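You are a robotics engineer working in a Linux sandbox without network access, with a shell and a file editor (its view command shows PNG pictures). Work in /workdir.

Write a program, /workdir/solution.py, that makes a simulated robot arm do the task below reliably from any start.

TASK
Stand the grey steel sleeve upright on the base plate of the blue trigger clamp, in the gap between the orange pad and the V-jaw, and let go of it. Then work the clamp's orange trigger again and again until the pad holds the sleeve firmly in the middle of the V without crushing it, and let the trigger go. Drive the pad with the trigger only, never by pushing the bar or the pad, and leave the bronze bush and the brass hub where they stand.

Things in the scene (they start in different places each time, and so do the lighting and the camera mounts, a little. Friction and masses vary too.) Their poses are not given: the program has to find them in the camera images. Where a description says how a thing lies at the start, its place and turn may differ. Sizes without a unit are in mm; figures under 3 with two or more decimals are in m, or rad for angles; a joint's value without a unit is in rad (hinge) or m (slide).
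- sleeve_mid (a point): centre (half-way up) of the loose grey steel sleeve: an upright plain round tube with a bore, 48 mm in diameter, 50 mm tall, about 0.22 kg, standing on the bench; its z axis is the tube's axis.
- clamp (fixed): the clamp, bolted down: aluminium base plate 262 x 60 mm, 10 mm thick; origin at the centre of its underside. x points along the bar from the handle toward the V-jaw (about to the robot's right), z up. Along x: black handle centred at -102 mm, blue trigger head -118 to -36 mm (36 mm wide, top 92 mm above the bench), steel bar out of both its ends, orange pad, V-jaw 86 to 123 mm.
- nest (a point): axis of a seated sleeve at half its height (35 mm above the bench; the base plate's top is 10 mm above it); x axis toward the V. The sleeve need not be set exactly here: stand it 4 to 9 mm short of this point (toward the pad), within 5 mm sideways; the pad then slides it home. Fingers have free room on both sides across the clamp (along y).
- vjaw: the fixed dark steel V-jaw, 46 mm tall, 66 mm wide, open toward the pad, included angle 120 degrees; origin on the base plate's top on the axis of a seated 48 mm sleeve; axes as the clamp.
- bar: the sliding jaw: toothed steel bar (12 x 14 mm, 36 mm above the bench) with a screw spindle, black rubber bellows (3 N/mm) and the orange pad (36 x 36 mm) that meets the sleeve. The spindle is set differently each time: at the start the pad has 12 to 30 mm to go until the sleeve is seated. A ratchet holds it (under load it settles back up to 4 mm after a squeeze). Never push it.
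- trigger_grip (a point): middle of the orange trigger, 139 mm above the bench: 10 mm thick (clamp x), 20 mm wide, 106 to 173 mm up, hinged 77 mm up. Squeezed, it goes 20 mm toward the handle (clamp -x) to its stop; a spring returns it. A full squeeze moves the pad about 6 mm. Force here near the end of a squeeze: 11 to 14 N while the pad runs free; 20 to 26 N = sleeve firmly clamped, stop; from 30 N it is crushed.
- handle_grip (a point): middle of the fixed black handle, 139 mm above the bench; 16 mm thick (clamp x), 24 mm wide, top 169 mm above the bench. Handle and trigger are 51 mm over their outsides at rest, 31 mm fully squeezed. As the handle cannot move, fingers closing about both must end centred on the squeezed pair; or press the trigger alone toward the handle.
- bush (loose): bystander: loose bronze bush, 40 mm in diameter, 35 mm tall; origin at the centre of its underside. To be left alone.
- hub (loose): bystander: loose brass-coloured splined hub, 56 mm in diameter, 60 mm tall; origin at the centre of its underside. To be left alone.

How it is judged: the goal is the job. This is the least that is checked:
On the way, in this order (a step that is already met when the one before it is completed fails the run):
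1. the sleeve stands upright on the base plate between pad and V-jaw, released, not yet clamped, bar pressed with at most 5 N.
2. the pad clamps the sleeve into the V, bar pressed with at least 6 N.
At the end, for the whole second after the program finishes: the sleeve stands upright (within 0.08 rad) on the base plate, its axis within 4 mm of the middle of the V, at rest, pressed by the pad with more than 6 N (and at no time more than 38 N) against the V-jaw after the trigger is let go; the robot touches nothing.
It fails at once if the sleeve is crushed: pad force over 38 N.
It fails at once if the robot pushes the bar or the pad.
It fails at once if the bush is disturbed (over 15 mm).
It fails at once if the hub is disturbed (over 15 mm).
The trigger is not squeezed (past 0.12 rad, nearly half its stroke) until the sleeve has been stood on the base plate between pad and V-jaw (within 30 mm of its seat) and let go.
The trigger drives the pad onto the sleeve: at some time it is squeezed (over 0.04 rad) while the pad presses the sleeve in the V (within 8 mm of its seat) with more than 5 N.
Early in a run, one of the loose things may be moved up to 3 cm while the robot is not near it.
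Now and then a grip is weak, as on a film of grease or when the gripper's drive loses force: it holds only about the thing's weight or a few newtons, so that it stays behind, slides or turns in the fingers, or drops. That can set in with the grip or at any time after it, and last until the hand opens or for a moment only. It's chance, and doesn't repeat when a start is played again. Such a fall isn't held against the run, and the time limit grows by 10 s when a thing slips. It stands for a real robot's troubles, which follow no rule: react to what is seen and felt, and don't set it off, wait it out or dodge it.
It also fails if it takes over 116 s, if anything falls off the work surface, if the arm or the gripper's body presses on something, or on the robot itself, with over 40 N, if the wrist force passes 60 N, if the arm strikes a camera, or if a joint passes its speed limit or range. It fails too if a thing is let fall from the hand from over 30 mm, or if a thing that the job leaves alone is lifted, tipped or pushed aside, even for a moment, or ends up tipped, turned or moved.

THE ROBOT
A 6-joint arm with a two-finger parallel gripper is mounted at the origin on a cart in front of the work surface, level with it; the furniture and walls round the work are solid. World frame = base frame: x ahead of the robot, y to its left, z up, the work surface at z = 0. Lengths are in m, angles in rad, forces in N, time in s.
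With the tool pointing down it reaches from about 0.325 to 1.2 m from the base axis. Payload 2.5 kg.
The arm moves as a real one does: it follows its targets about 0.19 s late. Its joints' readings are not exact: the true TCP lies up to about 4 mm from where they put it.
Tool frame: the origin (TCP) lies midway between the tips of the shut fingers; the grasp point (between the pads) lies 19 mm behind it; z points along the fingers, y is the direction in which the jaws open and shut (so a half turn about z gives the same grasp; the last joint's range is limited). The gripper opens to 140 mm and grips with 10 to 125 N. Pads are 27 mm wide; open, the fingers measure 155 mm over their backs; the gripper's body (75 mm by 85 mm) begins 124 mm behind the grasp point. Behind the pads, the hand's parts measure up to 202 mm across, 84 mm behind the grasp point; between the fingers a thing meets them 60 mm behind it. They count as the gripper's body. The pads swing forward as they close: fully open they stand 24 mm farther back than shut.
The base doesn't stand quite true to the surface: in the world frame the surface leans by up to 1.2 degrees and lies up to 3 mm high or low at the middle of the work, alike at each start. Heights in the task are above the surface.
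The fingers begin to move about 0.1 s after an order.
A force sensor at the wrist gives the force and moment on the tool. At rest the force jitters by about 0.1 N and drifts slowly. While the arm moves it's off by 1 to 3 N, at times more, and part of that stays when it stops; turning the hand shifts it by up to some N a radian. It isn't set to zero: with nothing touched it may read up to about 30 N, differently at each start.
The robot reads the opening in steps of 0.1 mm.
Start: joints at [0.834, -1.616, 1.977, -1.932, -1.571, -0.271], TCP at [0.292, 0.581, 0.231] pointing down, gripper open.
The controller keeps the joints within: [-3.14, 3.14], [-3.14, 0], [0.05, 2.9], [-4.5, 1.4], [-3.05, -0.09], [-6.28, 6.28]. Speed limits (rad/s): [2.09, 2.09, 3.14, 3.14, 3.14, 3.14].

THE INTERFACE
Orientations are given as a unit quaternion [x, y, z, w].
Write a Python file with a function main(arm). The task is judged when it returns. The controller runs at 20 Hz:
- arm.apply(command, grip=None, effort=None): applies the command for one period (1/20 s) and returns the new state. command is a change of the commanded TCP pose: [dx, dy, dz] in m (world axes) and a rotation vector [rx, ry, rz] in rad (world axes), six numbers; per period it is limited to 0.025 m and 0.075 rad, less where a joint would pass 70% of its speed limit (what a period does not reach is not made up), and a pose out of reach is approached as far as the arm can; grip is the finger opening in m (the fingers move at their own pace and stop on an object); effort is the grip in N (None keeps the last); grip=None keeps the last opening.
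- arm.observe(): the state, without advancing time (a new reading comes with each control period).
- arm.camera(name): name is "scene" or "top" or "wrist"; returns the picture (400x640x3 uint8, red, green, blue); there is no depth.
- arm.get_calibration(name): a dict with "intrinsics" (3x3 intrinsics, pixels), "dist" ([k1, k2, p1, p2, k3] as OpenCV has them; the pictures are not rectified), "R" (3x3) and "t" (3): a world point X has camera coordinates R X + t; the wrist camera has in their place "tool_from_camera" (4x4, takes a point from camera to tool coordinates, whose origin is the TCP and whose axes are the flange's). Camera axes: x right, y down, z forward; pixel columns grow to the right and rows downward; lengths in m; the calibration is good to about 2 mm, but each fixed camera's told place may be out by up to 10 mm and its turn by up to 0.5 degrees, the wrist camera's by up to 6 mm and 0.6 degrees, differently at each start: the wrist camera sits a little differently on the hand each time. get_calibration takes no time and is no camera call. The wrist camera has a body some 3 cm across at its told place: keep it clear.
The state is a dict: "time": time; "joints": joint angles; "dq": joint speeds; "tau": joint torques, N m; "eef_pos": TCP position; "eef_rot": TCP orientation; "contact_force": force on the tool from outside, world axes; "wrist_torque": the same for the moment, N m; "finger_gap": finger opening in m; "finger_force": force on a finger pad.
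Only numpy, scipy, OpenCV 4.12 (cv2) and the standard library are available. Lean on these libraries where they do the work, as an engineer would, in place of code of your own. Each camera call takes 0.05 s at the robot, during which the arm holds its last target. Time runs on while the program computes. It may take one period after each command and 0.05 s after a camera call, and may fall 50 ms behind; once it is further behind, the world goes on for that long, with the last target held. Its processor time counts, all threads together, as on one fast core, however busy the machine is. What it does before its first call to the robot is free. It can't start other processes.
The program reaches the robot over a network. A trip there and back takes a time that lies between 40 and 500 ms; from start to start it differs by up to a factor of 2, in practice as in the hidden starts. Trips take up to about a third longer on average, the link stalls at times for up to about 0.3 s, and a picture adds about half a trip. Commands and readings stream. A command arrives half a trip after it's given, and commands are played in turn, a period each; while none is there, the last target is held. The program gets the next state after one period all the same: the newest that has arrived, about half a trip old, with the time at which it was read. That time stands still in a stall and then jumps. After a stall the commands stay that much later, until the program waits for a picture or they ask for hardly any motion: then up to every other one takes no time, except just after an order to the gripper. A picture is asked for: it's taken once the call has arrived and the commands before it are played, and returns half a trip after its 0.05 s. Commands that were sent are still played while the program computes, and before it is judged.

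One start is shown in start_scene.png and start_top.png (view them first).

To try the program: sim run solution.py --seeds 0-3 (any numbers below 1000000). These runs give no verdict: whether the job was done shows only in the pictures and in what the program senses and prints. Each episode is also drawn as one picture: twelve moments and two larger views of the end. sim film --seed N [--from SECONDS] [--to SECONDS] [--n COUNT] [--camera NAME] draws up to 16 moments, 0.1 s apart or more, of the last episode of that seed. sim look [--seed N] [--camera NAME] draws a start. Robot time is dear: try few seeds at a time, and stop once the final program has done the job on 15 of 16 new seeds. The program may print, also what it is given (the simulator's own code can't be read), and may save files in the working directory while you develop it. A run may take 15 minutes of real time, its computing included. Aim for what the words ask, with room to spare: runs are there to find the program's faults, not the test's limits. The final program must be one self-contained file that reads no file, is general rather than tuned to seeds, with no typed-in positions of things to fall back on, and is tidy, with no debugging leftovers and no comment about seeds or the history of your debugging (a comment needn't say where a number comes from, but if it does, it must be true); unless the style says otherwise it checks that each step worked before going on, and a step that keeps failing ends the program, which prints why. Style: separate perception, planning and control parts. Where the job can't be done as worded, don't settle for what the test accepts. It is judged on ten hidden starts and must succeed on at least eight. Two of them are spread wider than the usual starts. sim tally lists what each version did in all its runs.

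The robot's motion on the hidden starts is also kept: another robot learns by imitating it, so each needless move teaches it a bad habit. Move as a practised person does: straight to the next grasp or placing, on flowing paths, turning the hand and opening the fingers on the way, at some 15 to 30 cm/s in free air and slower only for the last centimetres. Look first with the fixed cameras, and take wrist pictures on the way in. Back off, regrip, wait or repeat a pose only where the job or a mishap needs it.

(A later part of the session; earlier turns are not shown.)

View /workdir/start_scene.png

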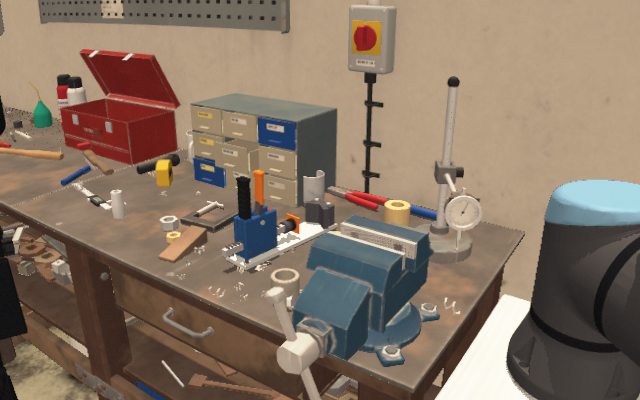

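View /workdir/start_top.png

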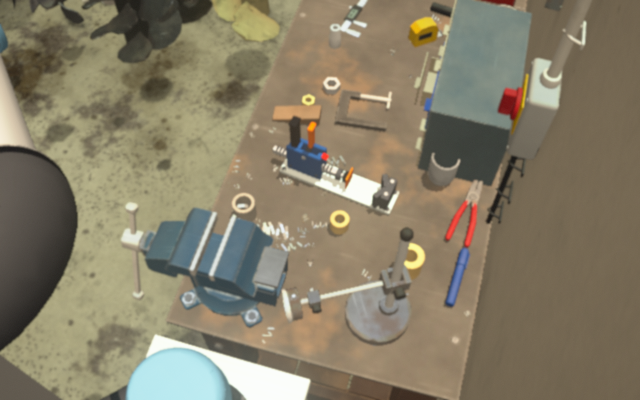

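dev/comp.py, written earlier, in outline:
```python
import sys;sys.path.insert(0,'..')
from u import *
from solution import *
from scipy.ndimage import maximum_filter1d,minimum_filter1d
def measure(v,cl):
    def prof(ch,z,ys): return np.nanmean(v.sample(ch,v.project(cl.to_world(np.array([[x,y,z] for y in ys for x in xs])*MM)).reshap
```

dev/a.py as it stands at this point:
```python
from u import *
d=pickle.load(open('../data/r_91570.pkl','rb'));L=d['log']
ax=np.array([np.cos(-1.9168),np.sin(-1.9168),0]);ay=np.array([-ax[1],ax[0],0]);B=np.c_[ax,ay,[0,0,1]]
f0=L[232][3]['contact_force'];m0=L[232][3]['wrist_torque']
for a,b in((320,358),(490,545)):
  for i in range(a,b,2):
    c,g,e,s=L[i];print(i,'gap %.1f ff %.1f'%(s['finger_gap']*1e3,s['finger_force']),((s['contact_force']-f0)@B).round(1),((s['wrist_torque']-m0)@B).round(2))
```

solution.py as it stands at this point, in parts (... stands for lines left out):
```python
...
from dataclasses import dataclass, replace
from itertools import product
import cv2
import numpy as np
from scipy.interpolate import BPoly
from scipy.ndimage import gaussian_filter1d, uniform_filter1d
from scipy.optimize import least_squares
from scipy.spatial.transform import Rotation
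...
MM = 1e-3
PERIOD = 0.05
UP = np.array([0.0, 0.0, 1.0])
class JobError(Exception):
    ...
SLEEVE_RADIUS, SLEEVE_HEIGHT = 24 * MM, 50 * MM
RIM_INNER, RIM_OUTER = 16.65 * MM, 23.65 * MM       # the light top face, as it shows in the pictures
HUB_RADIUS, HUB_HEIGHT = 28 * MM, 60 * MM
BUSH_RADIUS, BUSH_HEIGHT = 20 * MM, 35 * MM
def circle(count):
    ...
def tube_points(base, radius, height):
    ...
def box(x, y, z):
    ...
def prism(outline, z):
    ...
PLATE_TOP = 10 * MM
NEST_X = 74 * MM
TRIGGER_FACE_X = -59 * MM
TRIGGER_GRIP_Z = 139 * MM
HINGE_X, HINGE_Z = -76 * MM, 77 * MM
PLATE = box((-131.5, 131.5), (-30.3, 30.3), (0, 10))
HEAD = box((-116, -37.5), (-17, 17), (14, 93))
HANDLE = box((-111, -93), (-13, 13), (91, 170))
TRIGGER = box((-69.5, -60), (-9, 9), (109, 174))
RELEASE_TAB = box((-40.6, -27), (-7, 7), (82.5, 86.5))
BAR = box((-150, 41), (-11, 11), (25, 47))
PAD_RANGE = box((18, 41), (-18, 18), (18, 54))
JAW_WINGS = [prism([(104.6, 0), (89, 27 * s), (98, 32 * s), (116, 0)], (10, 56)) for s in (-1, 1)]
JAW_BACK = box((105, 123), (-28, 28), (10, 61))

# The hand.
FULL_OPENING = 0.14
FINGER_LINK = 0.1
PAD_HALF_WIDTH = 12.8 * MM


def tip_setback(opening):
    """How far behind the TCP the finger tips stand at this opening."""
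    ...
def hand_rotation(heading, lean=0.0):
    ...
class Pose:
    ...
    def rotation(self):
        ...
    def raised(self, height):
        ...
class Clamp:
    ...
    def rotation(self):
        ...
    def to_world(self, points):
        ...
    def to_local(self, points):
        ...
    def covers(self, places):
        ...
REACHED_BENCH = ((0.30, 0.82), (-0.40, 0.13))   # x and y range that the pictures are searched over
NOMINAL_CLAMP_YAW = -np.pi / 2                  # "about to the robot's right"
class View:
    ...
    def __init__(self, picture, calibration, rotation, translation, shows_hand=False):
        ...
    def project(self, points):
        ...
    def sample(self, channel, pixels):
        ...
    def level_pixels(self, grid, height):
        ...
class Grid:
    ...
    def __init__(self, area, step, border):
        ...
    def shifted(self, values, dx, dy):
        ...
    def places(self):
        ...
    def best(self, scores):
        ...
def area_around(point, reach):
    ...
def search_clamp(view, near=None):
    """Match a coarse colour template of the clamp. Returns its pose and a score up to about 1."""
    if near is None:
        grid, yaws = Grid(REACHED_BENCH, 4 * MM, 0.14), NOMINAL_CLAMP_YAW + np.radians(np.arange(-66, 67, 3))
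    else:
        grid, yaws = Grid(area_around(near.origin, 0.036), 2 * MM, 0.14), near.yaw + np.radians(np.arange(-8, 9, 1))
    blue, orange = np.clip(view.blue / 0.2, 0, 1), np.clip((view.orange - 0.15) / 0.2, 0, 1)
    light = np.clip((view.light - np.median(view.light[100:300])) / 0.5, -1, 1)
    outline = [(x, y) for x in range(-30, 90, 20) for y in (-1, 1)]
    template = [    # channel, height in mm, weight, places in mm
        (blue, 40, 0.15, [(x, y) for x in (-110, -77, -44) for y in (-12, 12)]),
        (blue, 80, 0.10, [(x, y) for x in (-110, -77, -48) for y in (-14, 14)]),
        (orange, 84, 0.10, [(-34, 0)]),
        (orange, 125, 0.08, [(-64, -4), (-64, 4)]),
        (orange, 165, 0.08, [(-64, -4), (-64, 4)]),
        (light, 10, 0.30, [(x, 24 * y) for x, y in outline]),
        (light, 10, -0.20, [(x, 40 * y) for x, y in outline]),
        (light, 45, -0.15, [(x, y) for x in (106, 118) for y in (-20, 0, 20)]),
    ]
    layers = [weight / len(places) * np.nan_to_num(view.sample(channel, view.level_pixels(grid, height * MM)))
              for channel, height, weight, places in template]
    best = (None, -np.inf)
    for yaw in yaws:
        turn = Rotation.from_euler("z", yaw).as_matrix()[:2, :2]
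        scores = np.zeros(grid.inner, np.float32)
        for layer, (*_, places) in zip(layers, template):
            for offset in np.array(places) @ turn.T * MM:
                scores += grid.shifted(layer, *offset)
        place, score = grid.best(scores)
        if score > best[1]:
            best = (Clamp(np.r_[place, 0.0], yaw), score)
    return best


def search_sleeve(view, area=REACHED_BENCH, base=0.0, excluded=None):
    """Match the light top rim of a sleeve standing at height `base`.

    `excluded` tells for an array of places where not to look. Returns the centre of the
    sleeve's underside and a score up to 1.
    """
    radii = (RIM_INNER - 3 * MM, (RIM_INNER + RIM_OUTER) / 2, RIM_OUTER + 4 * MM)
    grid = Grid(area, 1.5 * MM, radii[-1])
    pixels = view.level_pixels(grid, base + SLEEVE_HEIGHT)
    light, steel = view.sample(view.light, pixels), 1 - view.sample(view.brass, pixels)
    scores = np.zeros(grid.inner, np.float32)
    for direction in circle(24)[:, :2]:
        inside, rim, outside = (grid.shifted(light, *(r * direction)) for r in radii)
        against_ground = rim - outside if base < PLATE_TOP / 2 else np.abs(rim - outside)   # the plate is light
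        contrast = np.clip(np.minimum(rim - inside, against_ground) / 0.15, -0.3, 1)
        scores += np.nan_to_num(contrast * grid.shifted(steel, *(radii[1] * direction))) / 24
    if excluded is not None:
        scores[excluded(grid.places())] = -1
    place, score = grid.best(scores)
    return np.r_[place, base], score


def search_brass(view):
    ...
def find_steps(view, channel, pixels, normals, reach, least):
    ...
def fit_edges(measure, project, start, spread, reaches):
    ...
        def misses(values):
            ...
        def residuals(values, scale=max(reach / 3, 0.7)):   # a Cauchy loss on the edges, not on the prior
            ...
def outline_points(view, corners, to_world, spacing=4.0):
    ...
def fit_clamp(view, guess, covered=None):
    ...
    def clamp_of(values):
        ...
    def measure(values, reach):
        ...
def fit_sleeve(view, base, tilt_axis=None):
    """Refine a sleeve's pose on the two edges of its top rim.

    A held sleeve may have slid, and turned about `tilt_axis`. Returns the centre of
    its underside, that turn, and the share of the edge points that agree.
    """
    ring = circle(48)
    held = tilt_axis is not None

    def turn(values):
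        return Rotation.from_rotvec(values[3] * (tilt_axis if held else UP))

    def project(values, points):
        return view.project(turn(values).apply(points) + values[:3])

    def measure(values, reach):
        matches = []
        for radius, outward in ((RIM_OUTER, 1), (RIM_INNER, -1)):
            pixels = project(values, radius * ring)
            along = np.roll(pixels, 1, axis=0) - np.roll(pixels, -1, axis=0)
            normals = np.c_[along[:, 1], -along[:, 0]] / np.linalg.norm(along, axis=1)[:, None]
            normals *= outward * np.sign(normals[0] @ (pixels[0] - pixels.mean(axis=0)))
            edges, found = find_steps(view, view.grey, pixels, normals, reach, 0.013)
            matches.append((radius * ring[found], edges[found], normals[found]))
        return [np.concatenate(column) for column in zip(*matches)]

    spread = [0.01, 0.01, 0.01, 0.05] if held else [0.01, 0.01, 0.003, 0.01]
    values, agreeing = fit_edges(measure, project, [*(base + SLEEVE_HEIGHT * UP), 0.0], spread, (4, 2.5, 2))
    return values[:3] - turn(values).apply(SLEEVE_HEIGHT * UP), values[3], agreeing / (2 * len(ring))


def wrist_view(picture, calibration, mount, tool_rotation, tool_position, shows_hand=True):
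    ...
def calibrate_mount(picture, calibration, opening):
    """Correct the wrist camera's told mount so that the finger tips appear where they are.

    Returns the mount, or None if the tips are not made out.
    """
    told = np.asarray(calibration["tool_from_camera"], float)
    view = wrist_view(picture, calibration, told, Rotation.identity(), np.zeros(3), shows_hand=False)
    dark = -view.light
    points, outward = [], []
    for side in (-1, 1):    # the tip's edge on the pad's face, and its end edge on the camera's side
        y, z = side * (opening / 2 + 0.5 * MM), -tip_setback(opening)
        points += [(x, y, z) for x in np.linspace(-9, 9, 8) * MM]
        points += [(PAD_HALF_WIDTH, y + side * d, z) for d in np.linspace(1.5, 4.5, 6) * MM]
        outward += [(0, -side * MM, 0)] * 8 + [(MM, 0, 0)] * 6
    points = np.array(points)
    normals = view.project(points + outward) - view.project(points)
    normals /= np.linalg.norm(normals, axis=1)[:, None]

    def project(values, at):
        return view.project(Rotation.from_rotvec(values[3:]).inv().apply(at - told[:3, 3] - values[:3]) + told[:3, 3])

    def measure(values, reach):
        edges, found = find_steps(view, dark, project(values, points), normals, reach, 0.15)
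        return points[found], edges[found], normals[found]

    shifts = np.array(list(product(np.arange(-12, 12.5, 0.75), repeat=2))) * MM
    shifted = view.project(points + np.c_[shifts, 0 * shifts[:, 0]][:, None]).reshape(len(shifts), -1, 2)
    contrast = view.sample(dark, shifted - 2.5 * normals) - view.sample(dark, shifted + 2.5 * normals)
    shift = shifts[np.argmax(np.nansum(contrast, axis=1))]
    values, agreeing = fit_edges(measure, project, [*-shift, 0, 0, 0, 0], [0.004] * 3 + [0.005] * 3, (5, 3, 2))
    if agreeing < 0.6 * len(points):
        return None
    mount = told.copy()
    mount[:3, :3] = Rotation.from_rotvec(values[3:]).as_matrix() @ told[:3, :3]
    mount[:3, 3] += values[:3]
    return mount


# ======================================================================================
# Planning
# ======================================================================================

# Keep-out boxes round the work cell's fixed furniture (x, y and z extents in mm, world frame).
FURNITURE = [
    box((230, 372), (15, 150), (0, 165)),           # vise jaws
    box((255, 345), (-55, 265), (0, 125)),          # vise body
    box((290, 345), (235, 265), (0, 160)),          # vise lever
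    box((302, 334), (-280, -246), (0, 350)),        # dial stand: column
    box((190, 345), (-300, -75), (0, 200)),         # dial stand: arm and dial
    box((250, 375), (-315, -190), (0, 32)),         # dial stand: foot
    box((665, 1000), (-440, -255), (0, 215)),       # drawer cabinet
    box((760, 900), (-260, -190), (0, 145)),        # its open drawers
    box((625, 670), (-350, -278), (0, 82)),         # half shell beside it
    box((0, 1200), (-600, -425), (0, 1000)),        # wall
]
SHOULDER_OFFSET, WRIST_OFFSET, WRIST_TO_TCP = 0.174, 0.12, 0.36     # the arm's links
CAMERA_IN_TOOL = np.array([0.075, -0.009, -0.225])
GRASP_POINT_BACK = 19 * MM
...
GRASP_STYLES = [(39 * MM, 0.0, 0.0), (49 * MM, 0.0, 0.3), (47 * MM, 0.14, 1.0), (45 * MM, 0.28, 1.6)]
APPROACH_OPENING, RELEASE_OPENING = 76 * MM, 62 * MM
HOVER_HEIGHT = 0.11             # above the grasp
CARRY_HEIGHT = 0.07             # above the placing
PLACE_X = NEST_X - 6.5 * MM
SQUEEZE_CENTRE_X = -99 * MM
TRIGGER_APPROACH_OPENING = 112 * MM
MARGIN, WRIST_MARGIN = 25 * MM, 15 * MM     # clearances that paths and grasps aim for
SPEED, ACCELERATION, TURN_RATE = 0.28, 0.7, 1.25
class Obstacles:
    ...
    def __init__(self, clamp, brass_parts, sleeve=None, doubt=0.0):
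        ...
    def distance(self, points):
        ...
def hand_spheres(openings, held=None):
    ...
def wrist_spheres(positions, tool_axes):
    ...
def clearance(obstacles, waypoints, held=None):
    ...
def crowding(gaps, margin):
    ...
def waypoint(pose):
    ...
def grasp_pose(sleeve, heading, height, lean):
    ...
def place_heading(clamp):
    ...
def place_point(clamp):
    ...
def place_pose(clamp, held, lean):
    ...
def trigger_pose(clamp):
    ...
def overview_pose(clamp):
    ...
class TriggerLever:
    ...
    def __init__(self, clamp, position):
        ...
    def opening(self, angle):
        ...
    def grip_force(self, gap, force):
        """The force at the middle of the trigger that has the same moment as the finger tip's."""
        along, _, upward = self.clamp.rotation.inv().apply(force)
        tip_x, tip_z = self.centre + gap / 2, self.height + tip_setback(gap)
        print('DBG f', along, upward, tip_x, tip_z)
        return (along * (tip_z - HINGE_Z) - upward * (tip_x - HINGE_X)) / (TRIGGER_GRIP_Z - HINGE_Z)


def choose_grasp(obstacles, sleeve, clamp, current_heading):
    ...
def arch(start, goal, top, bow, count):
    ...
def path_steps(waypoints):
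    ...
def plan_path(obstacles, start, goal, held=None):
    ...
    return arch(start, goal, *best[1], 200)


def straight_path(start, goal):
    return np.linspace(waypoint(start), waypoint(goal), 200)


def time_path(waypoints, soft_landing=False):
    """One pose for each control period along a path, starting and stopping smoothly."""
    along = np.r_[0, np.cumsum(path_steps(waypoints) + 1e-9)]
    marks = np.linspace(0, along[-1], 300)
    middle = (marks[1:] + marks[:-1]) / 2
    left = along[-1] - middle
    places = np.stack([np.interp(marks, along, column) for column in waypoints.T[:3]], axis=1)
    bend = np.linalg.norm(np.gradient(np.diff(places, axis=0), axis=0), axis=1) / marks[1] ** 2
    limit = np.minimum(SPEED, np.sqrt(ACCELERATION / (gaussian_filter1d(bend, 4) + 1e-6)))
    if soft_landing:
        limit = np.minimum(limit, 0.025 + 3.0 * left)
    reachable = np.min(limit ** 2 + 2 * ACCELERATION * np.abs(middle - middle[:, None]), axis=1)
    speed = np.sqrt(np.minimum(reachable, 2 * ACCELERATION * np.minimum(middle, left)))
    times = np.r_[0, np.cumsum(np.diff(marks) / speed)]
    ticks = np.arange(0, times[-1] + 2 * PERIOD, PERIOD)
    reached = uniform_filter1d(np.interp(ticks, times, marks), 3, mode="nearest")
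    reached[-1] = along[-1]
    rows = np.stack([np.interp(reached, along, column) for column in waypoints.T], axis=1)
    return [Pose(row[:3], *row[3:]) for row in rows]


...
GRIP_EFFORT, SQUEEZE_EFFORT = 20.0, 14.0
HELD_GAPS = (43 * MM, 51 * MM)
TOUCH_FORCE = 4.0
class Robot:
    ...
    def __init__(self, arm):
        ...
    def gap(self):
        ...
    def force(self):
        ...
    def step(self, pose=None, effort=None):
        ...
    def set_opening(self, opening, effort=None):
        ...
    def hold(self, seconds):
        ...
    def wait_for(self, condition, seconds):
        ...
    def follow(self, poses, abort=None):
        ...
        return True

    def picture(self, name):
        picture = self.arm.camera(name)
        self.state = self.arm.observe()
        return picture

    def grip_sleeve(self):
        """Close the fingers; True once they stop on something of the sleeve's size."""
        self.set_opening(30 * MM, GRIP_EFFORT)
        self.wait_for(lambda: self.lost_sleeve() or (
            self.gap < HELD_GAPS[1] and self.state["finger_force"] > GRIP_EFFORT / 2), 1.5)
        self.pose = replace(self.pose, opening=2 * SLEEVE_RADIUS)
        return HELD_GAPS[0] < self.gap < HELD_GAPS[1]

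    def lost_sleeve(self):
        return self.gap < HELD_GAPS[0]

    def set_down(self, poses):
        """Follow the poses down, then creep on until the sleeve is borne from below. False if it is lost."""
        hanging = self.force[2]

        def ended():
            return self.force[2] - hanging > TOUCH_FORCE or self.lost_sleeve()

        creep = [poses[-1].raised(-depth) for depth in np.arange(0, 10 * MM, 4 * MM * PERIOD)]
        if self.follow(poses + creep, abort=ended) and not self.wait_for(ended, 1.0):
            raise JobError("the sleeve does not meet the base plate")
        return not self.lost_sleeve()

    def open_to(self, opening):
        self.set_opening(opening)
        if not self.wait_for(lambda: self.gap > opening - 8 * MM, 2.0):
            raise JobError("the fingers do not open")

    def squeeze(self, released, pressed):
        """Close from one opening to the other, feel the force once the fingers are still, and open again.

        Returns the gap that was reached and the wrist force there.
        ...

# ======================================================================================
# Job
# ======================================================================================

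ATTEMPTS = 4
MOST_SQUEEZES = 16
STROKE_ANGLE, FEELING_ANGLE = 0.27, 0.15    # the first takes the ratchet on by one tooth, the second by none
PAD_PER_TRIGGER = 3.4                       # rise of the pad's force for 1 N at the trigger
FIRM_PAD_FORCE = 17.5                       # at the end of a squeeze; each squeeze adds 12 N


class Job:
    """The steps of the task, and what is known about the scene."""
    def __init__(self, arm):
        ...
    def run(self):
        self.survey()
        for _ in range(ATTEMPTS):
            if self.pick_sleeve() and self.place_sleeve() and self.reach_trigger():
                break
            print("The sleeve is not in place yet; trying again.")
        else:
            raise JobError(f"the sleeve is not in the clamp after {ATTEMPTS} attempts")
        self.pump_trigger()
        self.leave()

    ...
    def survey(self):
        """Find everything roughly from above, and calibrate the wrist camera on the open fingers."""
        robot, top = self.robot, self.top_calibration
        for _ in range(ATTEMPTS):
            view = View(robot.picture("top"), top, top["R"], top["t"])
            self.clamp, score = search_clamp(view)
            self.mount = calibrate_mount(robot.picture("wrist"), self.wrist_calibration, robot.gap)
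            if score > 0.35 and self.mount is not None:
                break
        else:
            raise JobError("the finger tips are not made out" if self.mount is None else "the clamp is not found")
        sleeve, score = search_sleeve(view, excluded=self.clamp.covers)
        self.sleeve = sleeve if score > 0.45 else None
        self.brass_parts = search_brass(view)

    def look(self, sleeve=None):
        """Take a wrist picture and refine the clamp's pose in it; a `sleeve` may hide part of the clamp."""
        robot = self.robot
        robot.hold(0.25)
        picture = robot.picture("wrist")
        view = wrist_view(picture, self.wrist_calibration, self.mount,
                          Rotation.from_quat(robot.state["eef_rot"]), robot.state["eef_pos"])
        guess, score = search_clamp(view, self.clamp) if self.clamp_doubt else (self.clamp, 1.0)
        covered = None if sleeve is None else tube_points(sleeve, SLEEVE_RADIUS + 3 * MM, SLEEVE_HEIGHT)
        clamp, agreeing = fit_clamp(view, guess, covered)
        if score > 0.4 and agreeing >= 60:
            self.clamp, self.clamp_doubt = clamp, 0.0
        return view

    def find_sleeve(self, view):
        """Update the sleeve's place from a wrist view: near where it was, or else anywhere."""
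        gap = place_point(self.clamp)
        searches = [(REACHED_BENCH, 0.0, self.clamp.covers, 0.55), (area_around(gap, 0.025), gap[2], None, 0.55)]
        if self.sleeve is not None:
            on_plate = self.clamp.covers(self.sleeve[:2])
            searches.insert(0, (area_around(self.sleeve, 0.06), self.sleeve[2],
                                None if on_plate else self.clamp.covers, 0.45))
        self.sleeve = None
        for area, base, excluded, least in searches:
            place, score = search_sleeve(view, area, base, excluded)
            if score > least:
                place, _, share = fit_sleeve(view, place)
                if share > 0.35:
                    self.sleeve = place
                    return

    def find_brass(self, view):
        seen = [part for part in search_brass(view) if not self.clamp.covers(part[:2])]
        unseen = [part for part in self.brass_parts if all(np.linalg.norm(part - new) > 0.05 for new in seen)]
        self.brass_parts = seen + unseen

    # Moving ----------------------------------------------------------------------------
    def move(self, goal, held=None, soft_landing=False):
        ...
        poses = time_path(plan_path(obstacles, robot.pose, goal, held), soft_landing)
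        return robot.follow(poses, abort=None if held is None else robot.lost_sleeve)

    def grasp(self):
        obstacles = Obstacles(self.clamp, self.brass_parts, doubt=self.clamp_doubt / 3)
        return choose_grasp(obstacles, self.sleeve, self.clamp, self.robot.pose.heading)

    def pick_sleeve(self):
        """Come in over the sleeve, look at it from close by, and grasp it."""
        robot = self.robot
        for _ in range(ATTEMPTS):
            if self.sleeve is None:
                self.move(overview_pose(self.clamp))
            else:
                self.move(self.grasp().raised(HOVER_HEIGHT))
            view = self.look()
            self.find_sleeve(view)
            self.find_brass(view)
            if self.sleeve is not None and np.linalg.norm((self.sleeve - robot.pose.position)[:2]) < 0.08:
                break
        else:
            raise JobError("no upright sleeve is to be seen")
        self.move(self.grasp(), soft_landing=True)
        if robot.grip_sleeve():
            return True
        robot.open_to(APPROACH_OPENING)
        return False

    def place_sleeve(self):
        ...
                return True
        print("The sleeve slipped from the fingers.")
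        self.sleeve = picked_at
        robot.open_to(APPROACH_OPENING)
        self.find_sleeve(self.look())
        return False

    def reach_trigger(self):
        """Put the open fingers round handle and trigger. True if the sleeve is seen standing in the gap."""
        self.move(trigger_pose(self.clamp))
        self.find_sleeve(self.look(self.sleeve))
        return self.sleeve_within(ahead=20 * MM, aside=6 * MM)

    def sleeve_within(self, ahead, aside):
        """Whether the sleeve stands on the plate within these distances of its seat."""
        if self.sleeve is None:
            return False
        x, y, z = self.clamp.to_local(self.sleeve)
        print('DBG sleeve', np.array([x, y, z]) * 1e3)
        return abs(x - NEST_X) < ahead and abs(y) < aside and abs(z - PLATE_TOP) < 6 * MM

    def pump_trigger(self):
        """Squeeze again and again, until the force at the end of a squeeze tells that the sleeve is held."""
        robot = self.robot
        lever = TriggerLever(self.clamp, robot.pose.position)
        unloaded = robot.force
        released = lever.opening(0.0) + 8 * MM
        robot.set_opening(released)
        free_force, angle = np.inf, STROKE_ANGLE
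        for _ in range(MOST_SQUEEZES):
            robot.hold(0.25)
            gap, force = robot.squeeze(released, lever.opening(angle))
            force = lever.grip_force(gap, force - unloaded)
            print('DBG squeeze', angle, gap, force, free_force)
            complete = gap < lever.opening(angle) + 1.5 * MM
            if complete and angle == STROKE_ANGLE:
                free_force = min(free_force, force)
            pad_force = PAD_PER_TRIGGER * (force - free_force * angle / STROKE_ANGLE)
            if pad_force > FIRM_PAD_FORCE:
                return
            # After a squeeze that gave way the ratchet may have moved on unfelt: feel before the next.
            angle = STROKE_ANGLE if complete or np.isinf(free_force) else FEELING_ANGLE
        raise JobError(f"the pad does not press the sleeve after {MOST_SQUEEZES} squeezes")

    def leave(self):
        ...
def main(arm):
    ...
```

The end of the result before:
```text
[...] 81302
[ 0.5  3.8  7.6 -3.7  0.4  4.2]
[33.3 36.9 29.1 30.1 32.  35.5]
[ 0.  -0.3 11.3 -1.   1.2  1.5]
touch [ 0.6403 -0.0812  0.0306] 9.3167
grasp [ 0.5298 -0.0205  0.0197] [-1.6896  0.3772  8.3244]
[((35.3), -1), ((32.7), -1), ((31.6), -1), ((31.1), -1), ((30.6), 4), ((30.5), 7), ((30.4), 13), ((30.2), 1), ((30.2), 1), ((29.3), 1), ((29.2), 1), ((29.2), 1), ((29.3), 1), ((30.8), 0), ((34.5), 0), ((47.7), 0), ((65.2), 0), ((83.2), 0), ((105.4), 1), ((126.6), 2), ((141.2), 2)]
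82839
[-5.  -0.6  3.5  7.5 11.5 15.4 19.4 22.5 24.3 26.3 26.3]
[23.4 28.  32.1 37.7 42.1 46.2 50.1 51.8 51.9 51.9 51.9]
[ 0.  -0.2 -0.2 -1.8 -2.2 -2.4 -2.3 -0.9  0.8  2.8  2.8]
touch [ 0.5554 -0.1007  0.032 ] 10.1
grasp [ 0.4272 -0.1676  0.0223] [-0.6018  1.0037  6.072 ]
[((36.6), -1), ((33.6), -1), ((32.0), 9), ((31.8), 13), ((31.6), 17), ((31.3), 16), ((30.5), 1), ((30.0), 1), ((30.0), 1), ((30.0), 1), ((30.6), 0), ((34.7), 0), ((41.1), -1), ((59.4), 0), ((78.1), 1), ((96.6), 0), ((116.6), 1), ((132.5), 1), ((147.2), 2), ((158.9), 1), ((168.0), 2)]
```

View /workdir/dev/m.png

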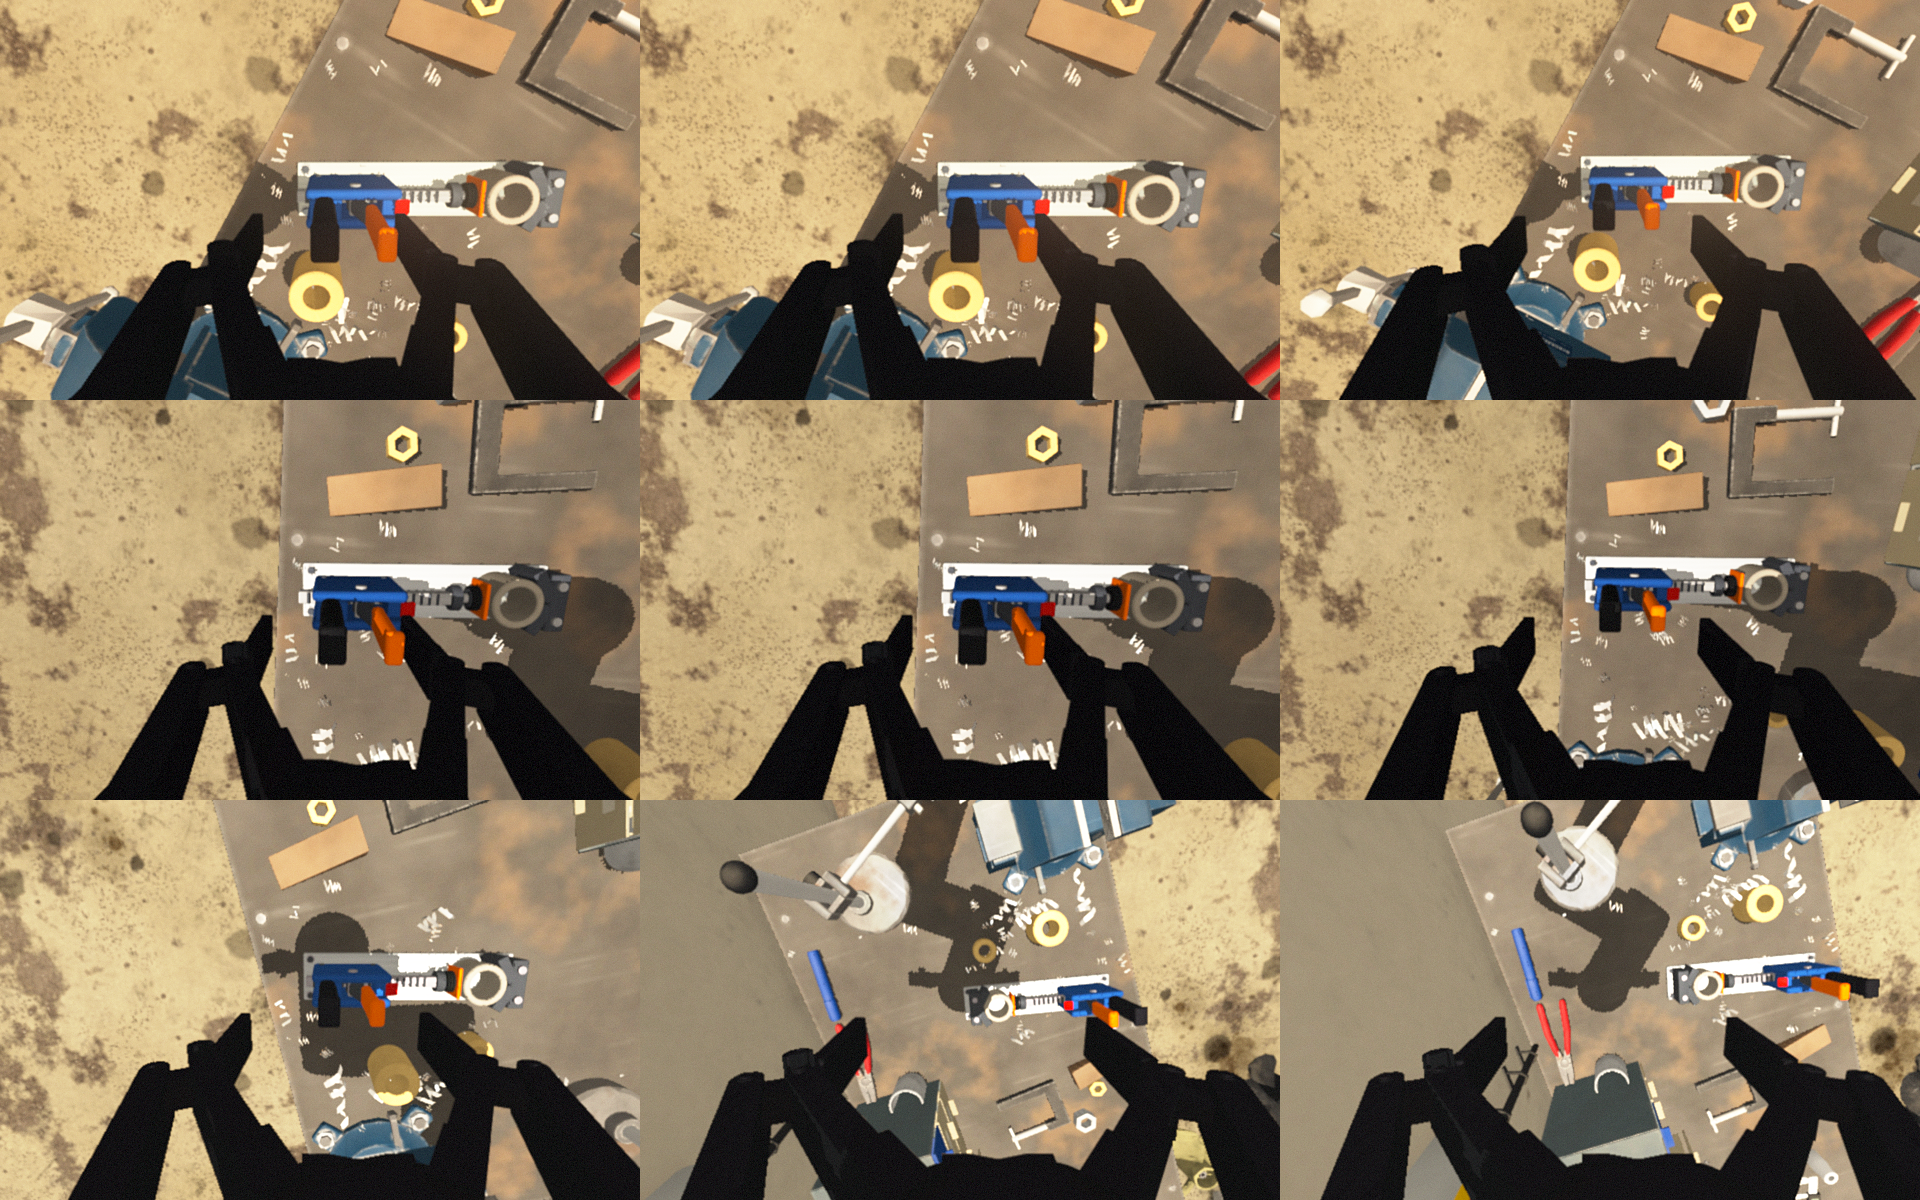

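```bash
cd /workdir/dev; cat > a.py <<'E'
from comp import *
d,cl,V=views('82839');cs=[dict(R=v.rotation,t=v.translation,intrinsics=v.intrinsics,dist=v.distortion) for v in V[-2:]]
k=tri(cs,[(98.5,77),(257,19)]);print(k,17.5/323*np.linalg.norm(k-V[-1].eye)*.87,tri(cs,[(214,100),(287,84)]))
E
python3 a.py
python3 - <<'E'
s=open('../solution.py').read()
def rep(a,b):
    global s
    assert a in s,a
    s=s.replace(a,b)
def between(a,b,new):
    global s
    i=s.index(a);j=s.index(b,i);s=s[:i]+new+s[j:]
rep('''# The hand.
''','''BENCH_SLOPE = np.array([0.002, -0.009])     # rise along x and y, measured by touching the base plate down


def bench_rise(start, end):
    return BENCH_SLOPE @ (end - start)[:2]


# The hand.
''')
rep('spread = [0.01, 0.01, 0.01, 0.05] if held else [0.01, 0.01, 0.003, 0.01]','spread = [0.01, 0.01, 0.01, 0.05] if held else [0.01, 0.01, 0.0003, 0.003]')
rep('def time_path','''def lowering_path(start, goal):
    """Straight down into a narrow gap, with the sideways correction made in the first fifth."""
    waypoints = straight_path(start, goal)
    share = np.minimum(np.linspace(0, 5, len(waypoints)), 1)[:, None]
    waypoints[:, :2] = start.position[:2] + (3 - 2 * share) * share ** 2 * (goal.position - start.position)[:2]
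    return waypoints


def time_path''')
between('    def grip_sleeve','    def open_to','''    def grip_sleeve(self):
        """Close the fingers; True once they press firmly on something of the sleeve's size."""
        def firm():
            return HELD_GAPS[0] < self.gap < HELD_GAPS[1] and self.state["finger_force"] > GRIP_EFFORT / 2

        self.set_opening(30 * MM, GRIP_EFFORT)
        self.wait_for(lambda: self.gap < HELD_GAPS[1], 2.0)
        self.wait_for(lambda: firm() or self.lost_sleeve(), 0.5)
        self.pose = replace(self.pose, opening=2 * SLEEVE_RADIUS)
        return firm()

    def lost_sleeve(self):
        return self.gap < HELD_GAPS[0]

    def set_down(self, poses):
        """Follow the poses down, creeping on if need be, until the sleeve is borne. False if it is lost."""
        hanging, landing = self.force[2], poses[-1]

        def ended():
            low = self.state["eef_pos"][2] < landing.position[2] + 8 * MM   # higher up, the sensor is less sure
            return self.force[2] - hanging > (TOUCH_FORCE if low else 3 * TOUCH_FORCE) or self.lost_sleeve()

        creep = [landing.raised(-depth) for depth in np.arange(0, 4 * MM, 4 * MM * PERIOD)]
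        self.follow(poses + [landing] * 12 + creep, abort=ended)
        return not self.lost_sleeve()

''')
between('STROKE_ANGLE, FEELING','class Job','''# Trigger angles. The first two stop short of the trigger's end stop and move the pad 2 to 4 mm; the
# last only takes up the load.
LONG_SQUEEZE, SHORT_SQUEEZE, FEELING_SQUEEZE = 0.305, 0.275, 0.15
PAD_PER_TRIGGER = 2.9       # pad force for each N by which the still trigger's force exceeds its free run's
TOUCHING_PAD_FORCE, FIRM_PAD_FORCE = 7.0, 18.0      # at the end of a squeeze


''')
between("        guess, score = search_clamp(view, self.clamp) if","    def find_sleeve",'''        covered = None if sleeve is None else tube_points(sleeve, SLEEVE_RADIUS + 3 * MM, SLEEVE_HEIGHT)
        match, score = search_clamp(view, self.clamp)
        guesses = ([match] if score > 0.4 else []) + ([] if self.clamp_doubt else [self.clamp])
        clamp, agreeing = max((fit_clamp(view, guess, covered) for guess in guesses),
                              key=lambda fit: fit[1], default=(None, 0))
        print('DBG look', round(score, 2), agreeing, None if clamp is None else clamp.to_world([NEST_X, 0, .01]))
        if agreeing >= 60:
            self.clamp, self.clamp_doubt = clamp, 0.0
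        return view

''')
between('    def find_sleeve','    def find_brass','''    def find_sleeve(self, view):
        """Update the sleeve's place from a wrist view: near where it was, or else anywhere."""
        gap = place_point(self.clamp)
        searches = [(REACHED_BENCH, None, 0.55), (area_around(gap, 0.025), gap[2], 0.5)]
        if self.sleeve is not None:
            plate = gap[2] if self.clamp.covers(self.sleeve[:2]) else None
            searches.insert(0, (area_around(self.sleeve, 0.06 if plate is None else 0.025), plate, 0.4))
        self.sleeve = None
        for area, plate, least in searches:
            place, score = search_sleeve(view, area, plate, self.clamp.covers if plate is None else None)
            if score > least:
                place, _, share = fit_sleeve(view, place)
                print('DBG find', place, round(score, 2), round(share, 2))
                if share > 0.35:
                    self.sleeve = place
                    return

''')
rep('''def search_sleeve(view, area=REACHED_BENCH, base=0.0, excluded=None):
    """Match the light top rim of a sleeve standing at height `base`.
''','''def search_sleeve(view, area=REACHED_BENCH, plate=None, excluded=None):
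    """Match the light top rim of a sleeve standing on the bench, or on the plate at height `plate`.
''')
rep("    grid = Grid(area, 1.5 * MM, radii[-1])\n","    grid, base = Grid(area, 1.5 * MM, radii[-1]), 0.0 if plate is None else plate\n")
rep("if base < PLATE_TOP / 2 else","if plate is None else")
rep('''            best = (Clamp(np.r_[place, 0.0], yaw), score)''','''            best = (Clamp(np.r_[place, 0.0], yaw), score)''')
between('    def pick_sleeve','    def reach_trigger','''    def inspect_sleeve(self):
        """Look from where the hand is. True if the sleeve is seen close enough below to go for it."""
        view = self.look()
        self.find_sleeve(view)
        self.find_brass(view)
        return self.sleeve is not None and np.linalg.norm((self.sleeve - self.robot.pose.position)[:2]) < 0.08

    def pick_sleeve(self, look_first):
        """Come in over the sleeve, look at it from close by, and grasp it."""
        robot = self.robot
        if not (look_first and self.inspect_sleeve()):
            for _ in range(ATTEMPTS):
                self.move(overview_pose(self.clamp) if self.sleeve is None else self.grasp().raised(HOVER_HEIGHT))
                if self.inspect_sleeve():
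                    break
            else:
                raise JobError("no upright sleeve is to be seen")
        self.move(self.grasp(), soft_landing=True)
        for _ in range(2):
            if robot.grip_sleeve():
                return True
            print("The grip did not take.")
            missed = robot.lost_sleeve()
            robot.open_to(APPROACH_OPENING)
            if missed:
                break
        return False

    def place_sleeve(self):
        """Carry the sleeve over the gap, line it up by one picture, stand it on the plate and let go."""
        robot = self.robot
        picked_at, self.sleeve = self.sleeve, None
        held = robot.pose.rotation.inv().apply(picked_at - robot.pose.position)
        if self.move(place_pose(self.clamp, held, robot.pose.lean).raised(CARRY_HEIGHT), held):
            hand = robot.pose
            expected = hand.position + hand.rotation.apply(held)
            seen, _, share = fit_sleeve(self.look(expected), expected, hand.rotation.apply([0, 1, 0]))
            print('DBG held', (seen - expected) * 1e3, round(share, 2), hand.lean)
            if share > 0.4 and np.linalg.norm(seen - expected) > 2.5 * MM:
                held = hand.rotation.inv().apply(seen - hand.position)
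            if self.clamp_doubt:
                raise JobError("the clamp is not made out from close by")
            # The plate's height follows more exactly from where the sleeve stood than from the picture.
            target = place_point(self.clamp)
            plate = picked_at[2] + bench_rise(picked_at, target) + (0 if self.clamp.covers(picked_at[:2]) else PLATE_TOP)
            landing = place_pose(self.clamp, held, hand.lean).raised(plate - target[2])
            if not robot.lost_sleeve() and robot.set_down(time_path(lowering_path(hand, landing), soft_landing=True)):
                print('DBG touch', (robot.state["eef_pos"] - landing.position) * 1e3, (robot.pose.position - landing.position)[2] * 1e3)
                robot.open_to(RELEASE_OPENING)
                self.sleeve = target
                return True
        print("The sleeve slipped from the fingers.")
        self.sleeve = picked_at
        robot.open_to(APPROACH_OPENING)
        return False

''')
rep('''        for _ in range(ATTEMPTS):
            if self.pick_sleeve() and self.place_sleeve() and self.reach_trigger():
                break
            print("The sleeve is not in place yet; trying again.")
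''','''        slipped = False
        for _ in range(ATTEMPTS):
            picked = self.pick_sleeve(look_first=slipped)
            slipped = picked and not self.place_sleeve()
            if picked and not slipped and self.reach_trigger():
                break
''')
rep('''        x, y, z = self.clamp.to_local(self.sleeve)
        print('DBG sleeve', np.array([x, y, z]) * 1e3)
        return abs(x - NEST_X) < ahead and abs(y) < aside and abs(z - PLATE_TOP) < 6 * MM''','''        x, y, _ = self.clamp.to_local(self.sleeve)
        print('DBG sleeve', np.array([x, y, _]) * 1e3)
        return abs(x - NEST_X) < ahead and abs(y) < aside''')
between('        free_force, angle = np.inf','    def leave','''        free_run = []       # force per rad in the first two squeezes, which cannot yet seat the sleeve
        angle, pad_force = LONG_SQUEEZE, 0.0
        for _ in range(MOST_SQUEEZES):
            robot.hold(0.2)
            gap, force = robot.squeeze(released, lever.opening(angle))
            force = lever.grip_force(gap, force - unloaded)
            complete = gap < lever.opening(angle) + 1.5 * MM
            if len(free_run) < 2:
                free_run += [force / angle] if complete else []
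                print('DBG free', round(gap * 1e3, 1), round(force, 2))
                continue
            before, pad_force = pad_force, PAD_PER_TRIGGER * (force - np.mean(free_run) * angle)
            print('DBG squeeze', angle, round(gap * 1e3, 1), round(force, 2), round(pad_force, 1))
            if pad_force > FIRM_PAD_FORCE:
                return
            if not complete:    # the grip gave way, and the ratchet may have moved on unfelt
                angle = FEELING_SQUEEZE
            elif pad_force > max(TOUCHING_PAD_FORCE, before + 1.5):
                angle = SHORT_SQUEEZE
            else:
                angle = LONG_SQUEEZE
        raise JobError(f"the pad does not press the sleeve after {MOST_SQUEEZES} squeezes")

''')
rep("        print('DBG f', along, upward, tip_x, tip_z)\n","")
rep("box((302, 334), (-280, -246), (0, 350))","box((302, 334), (-280, -246), (0, 350))")
open('../solution.py','w').write(s)
E
cat ../solution.py rec.py > run.py; cd ..; sim run dev/run.py --seeds 4-7
```

```text
[ 0.321  -0.2669  0.3377] 0.012070898199627512 [ 0.3239 -0.2792  0.0434]
seed 4: stopped at 9.77 s: the force at the wrist passed 60 N (9.77 s, 0.17 s of it while the program computed)
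  peaks (forces smoothed over 0.04 s; joint_speed as a share of its limit): {'wrist_N': 60.08, 'joint_speed': 0.24}
  printed:
    DBG look 0.3 0 None
    DBG find [ 0.5785  0.035  -0.    ] 0.71 0.83
    DBG look 0.52 72 [ 0.535  -0.2405  0.0055]
    DBG held [-0.5282 -0.0643 -1.441 ] 0.92 0.28
    DBG touch [ 0.0514  0.5823 43.881 ] 6.830161727018141
    rec 65527
seed 5: stopped at 6.22 s: the force at the wrist passed 60 N (6.22 s, 0.18 s of it while the program computed)
  peaks (forces smoothed over 0.04 s; joint_speed as a share of its limit): {'wrist_N': 71.48, 'joint_speed': 0.31}
  printed:
    DBG look 0.63 130 [ 0.5732 -0.1943  0.0072]
    DBG find [ 0.4879 -0.051  -0.    ] 1.0 0.96
    rec 73023
seed 6: ran (25.66 s, 0.35 s of it while the program computed)
  peaks (forces smoothed over 0.04 s; joint_speed as a share of its limit): {'wrist_N': 34.22, 'joint_speed': 0.4}
  printed:
    DBG look 0.24 0 None
    DBG find [ 0.5376 -0.2536  0.    ] 1.0 1.0
    DBG look 0.86 137 [ 0.5271 -0.0735  0.0051]
    DBG held [-0.2975  0.342   0.8028] 0.82 0.14
    DBG touch [-0.2341  0.0899  0.5684] 0.0
    DBG look 0.76 130 [ 0.5277 -0.0727  0.0052]
    DBG find [ 0.527  -0.0678  0.0053] 1.0 0.94
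    DBG sleeve [69.082   1.0007 10.1227]
    DBG free 46.7 4.08
    DBG free 46.7 4.0
    DBG squeeze 0.305 46.6 3.95 -0.3
    DBG squeeze 0.305 46.7 4.72 2.0
    DBG squeeze 0.305 46.8 8.52 13.0
    DBG squeeze 0.275 50.3 11.96 24.1
    DBG look 0.75 118 [ 0.5279 -0.0725  0.0062]
    DBG find [ 0.5285 -0.0745  0.0063] 0.95 0.92
    DBG sleeve [76.0704 -0.1151 10.091 ]
    The sleeve is clamped.
    rec 84824
seed 7: ran (25.53 s, 0.47 s of it while the program computed)
  peaks (forces smoothed over 0.04 s; joint_speed as a share of its limit): {'wrist_N': 33.58, 'joint_speed': 0.42}
  printed:
    DBG look 0.74 140 [ 0.4905 -0.1382  0.008 ]
    DBG find [ 0.4329  0.008  -0.    ] 0.47 0.66
    DBG look 0.75 158 [ 0.49   -0.1376  0.0051]
    DBG held [0.0232 0.5526 0.0173] 0.51 0.0
    DBG touch [-0.1793  0.1161  0.5268] 0.0
    DBG look 0.78 127 [ 0.4892 -0.1376  0.0048]
    DBG find [ 0.4925 -0.1347  0.0049] 0.99 0.84
    DBG sleeve [69.7258  1.166  10.0647]
    DBG free 45.9 3.7
    DBG free 46.0 4.44
    DBG squeeze 0.305 46.0 4.19 0.4
    DBG squeeze 0.305 46.0 4.19 0.3
    DBG squeeze 0.305 46.0 4.46 1.1
    DBG squeeze 0.305 46.0 8.38 12.5
    DBG squeeze 0.275 49.7 12.22 24.8
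    DBG look 0.81 113 [ 0.4887 -0.1371  0.004 ]
    DBG find [ 0.4863 -0.14    0.0041] 1.0 0.9
    DBG sleeve [77.8164 -0.3534 10.1364]
    The sleeve is clamped.
    rec 42800
seed 4 drawn, picture: /workdir/pics/film_11_4.png
seed 5 drawn, picture: /workdir/pics/film_11_5.png
seed 6 drawn, picture: /workdir/pics/film_11_6.png
seed 7 drawn, picture: /workdir/pics/film_11_7.png
4 run
```

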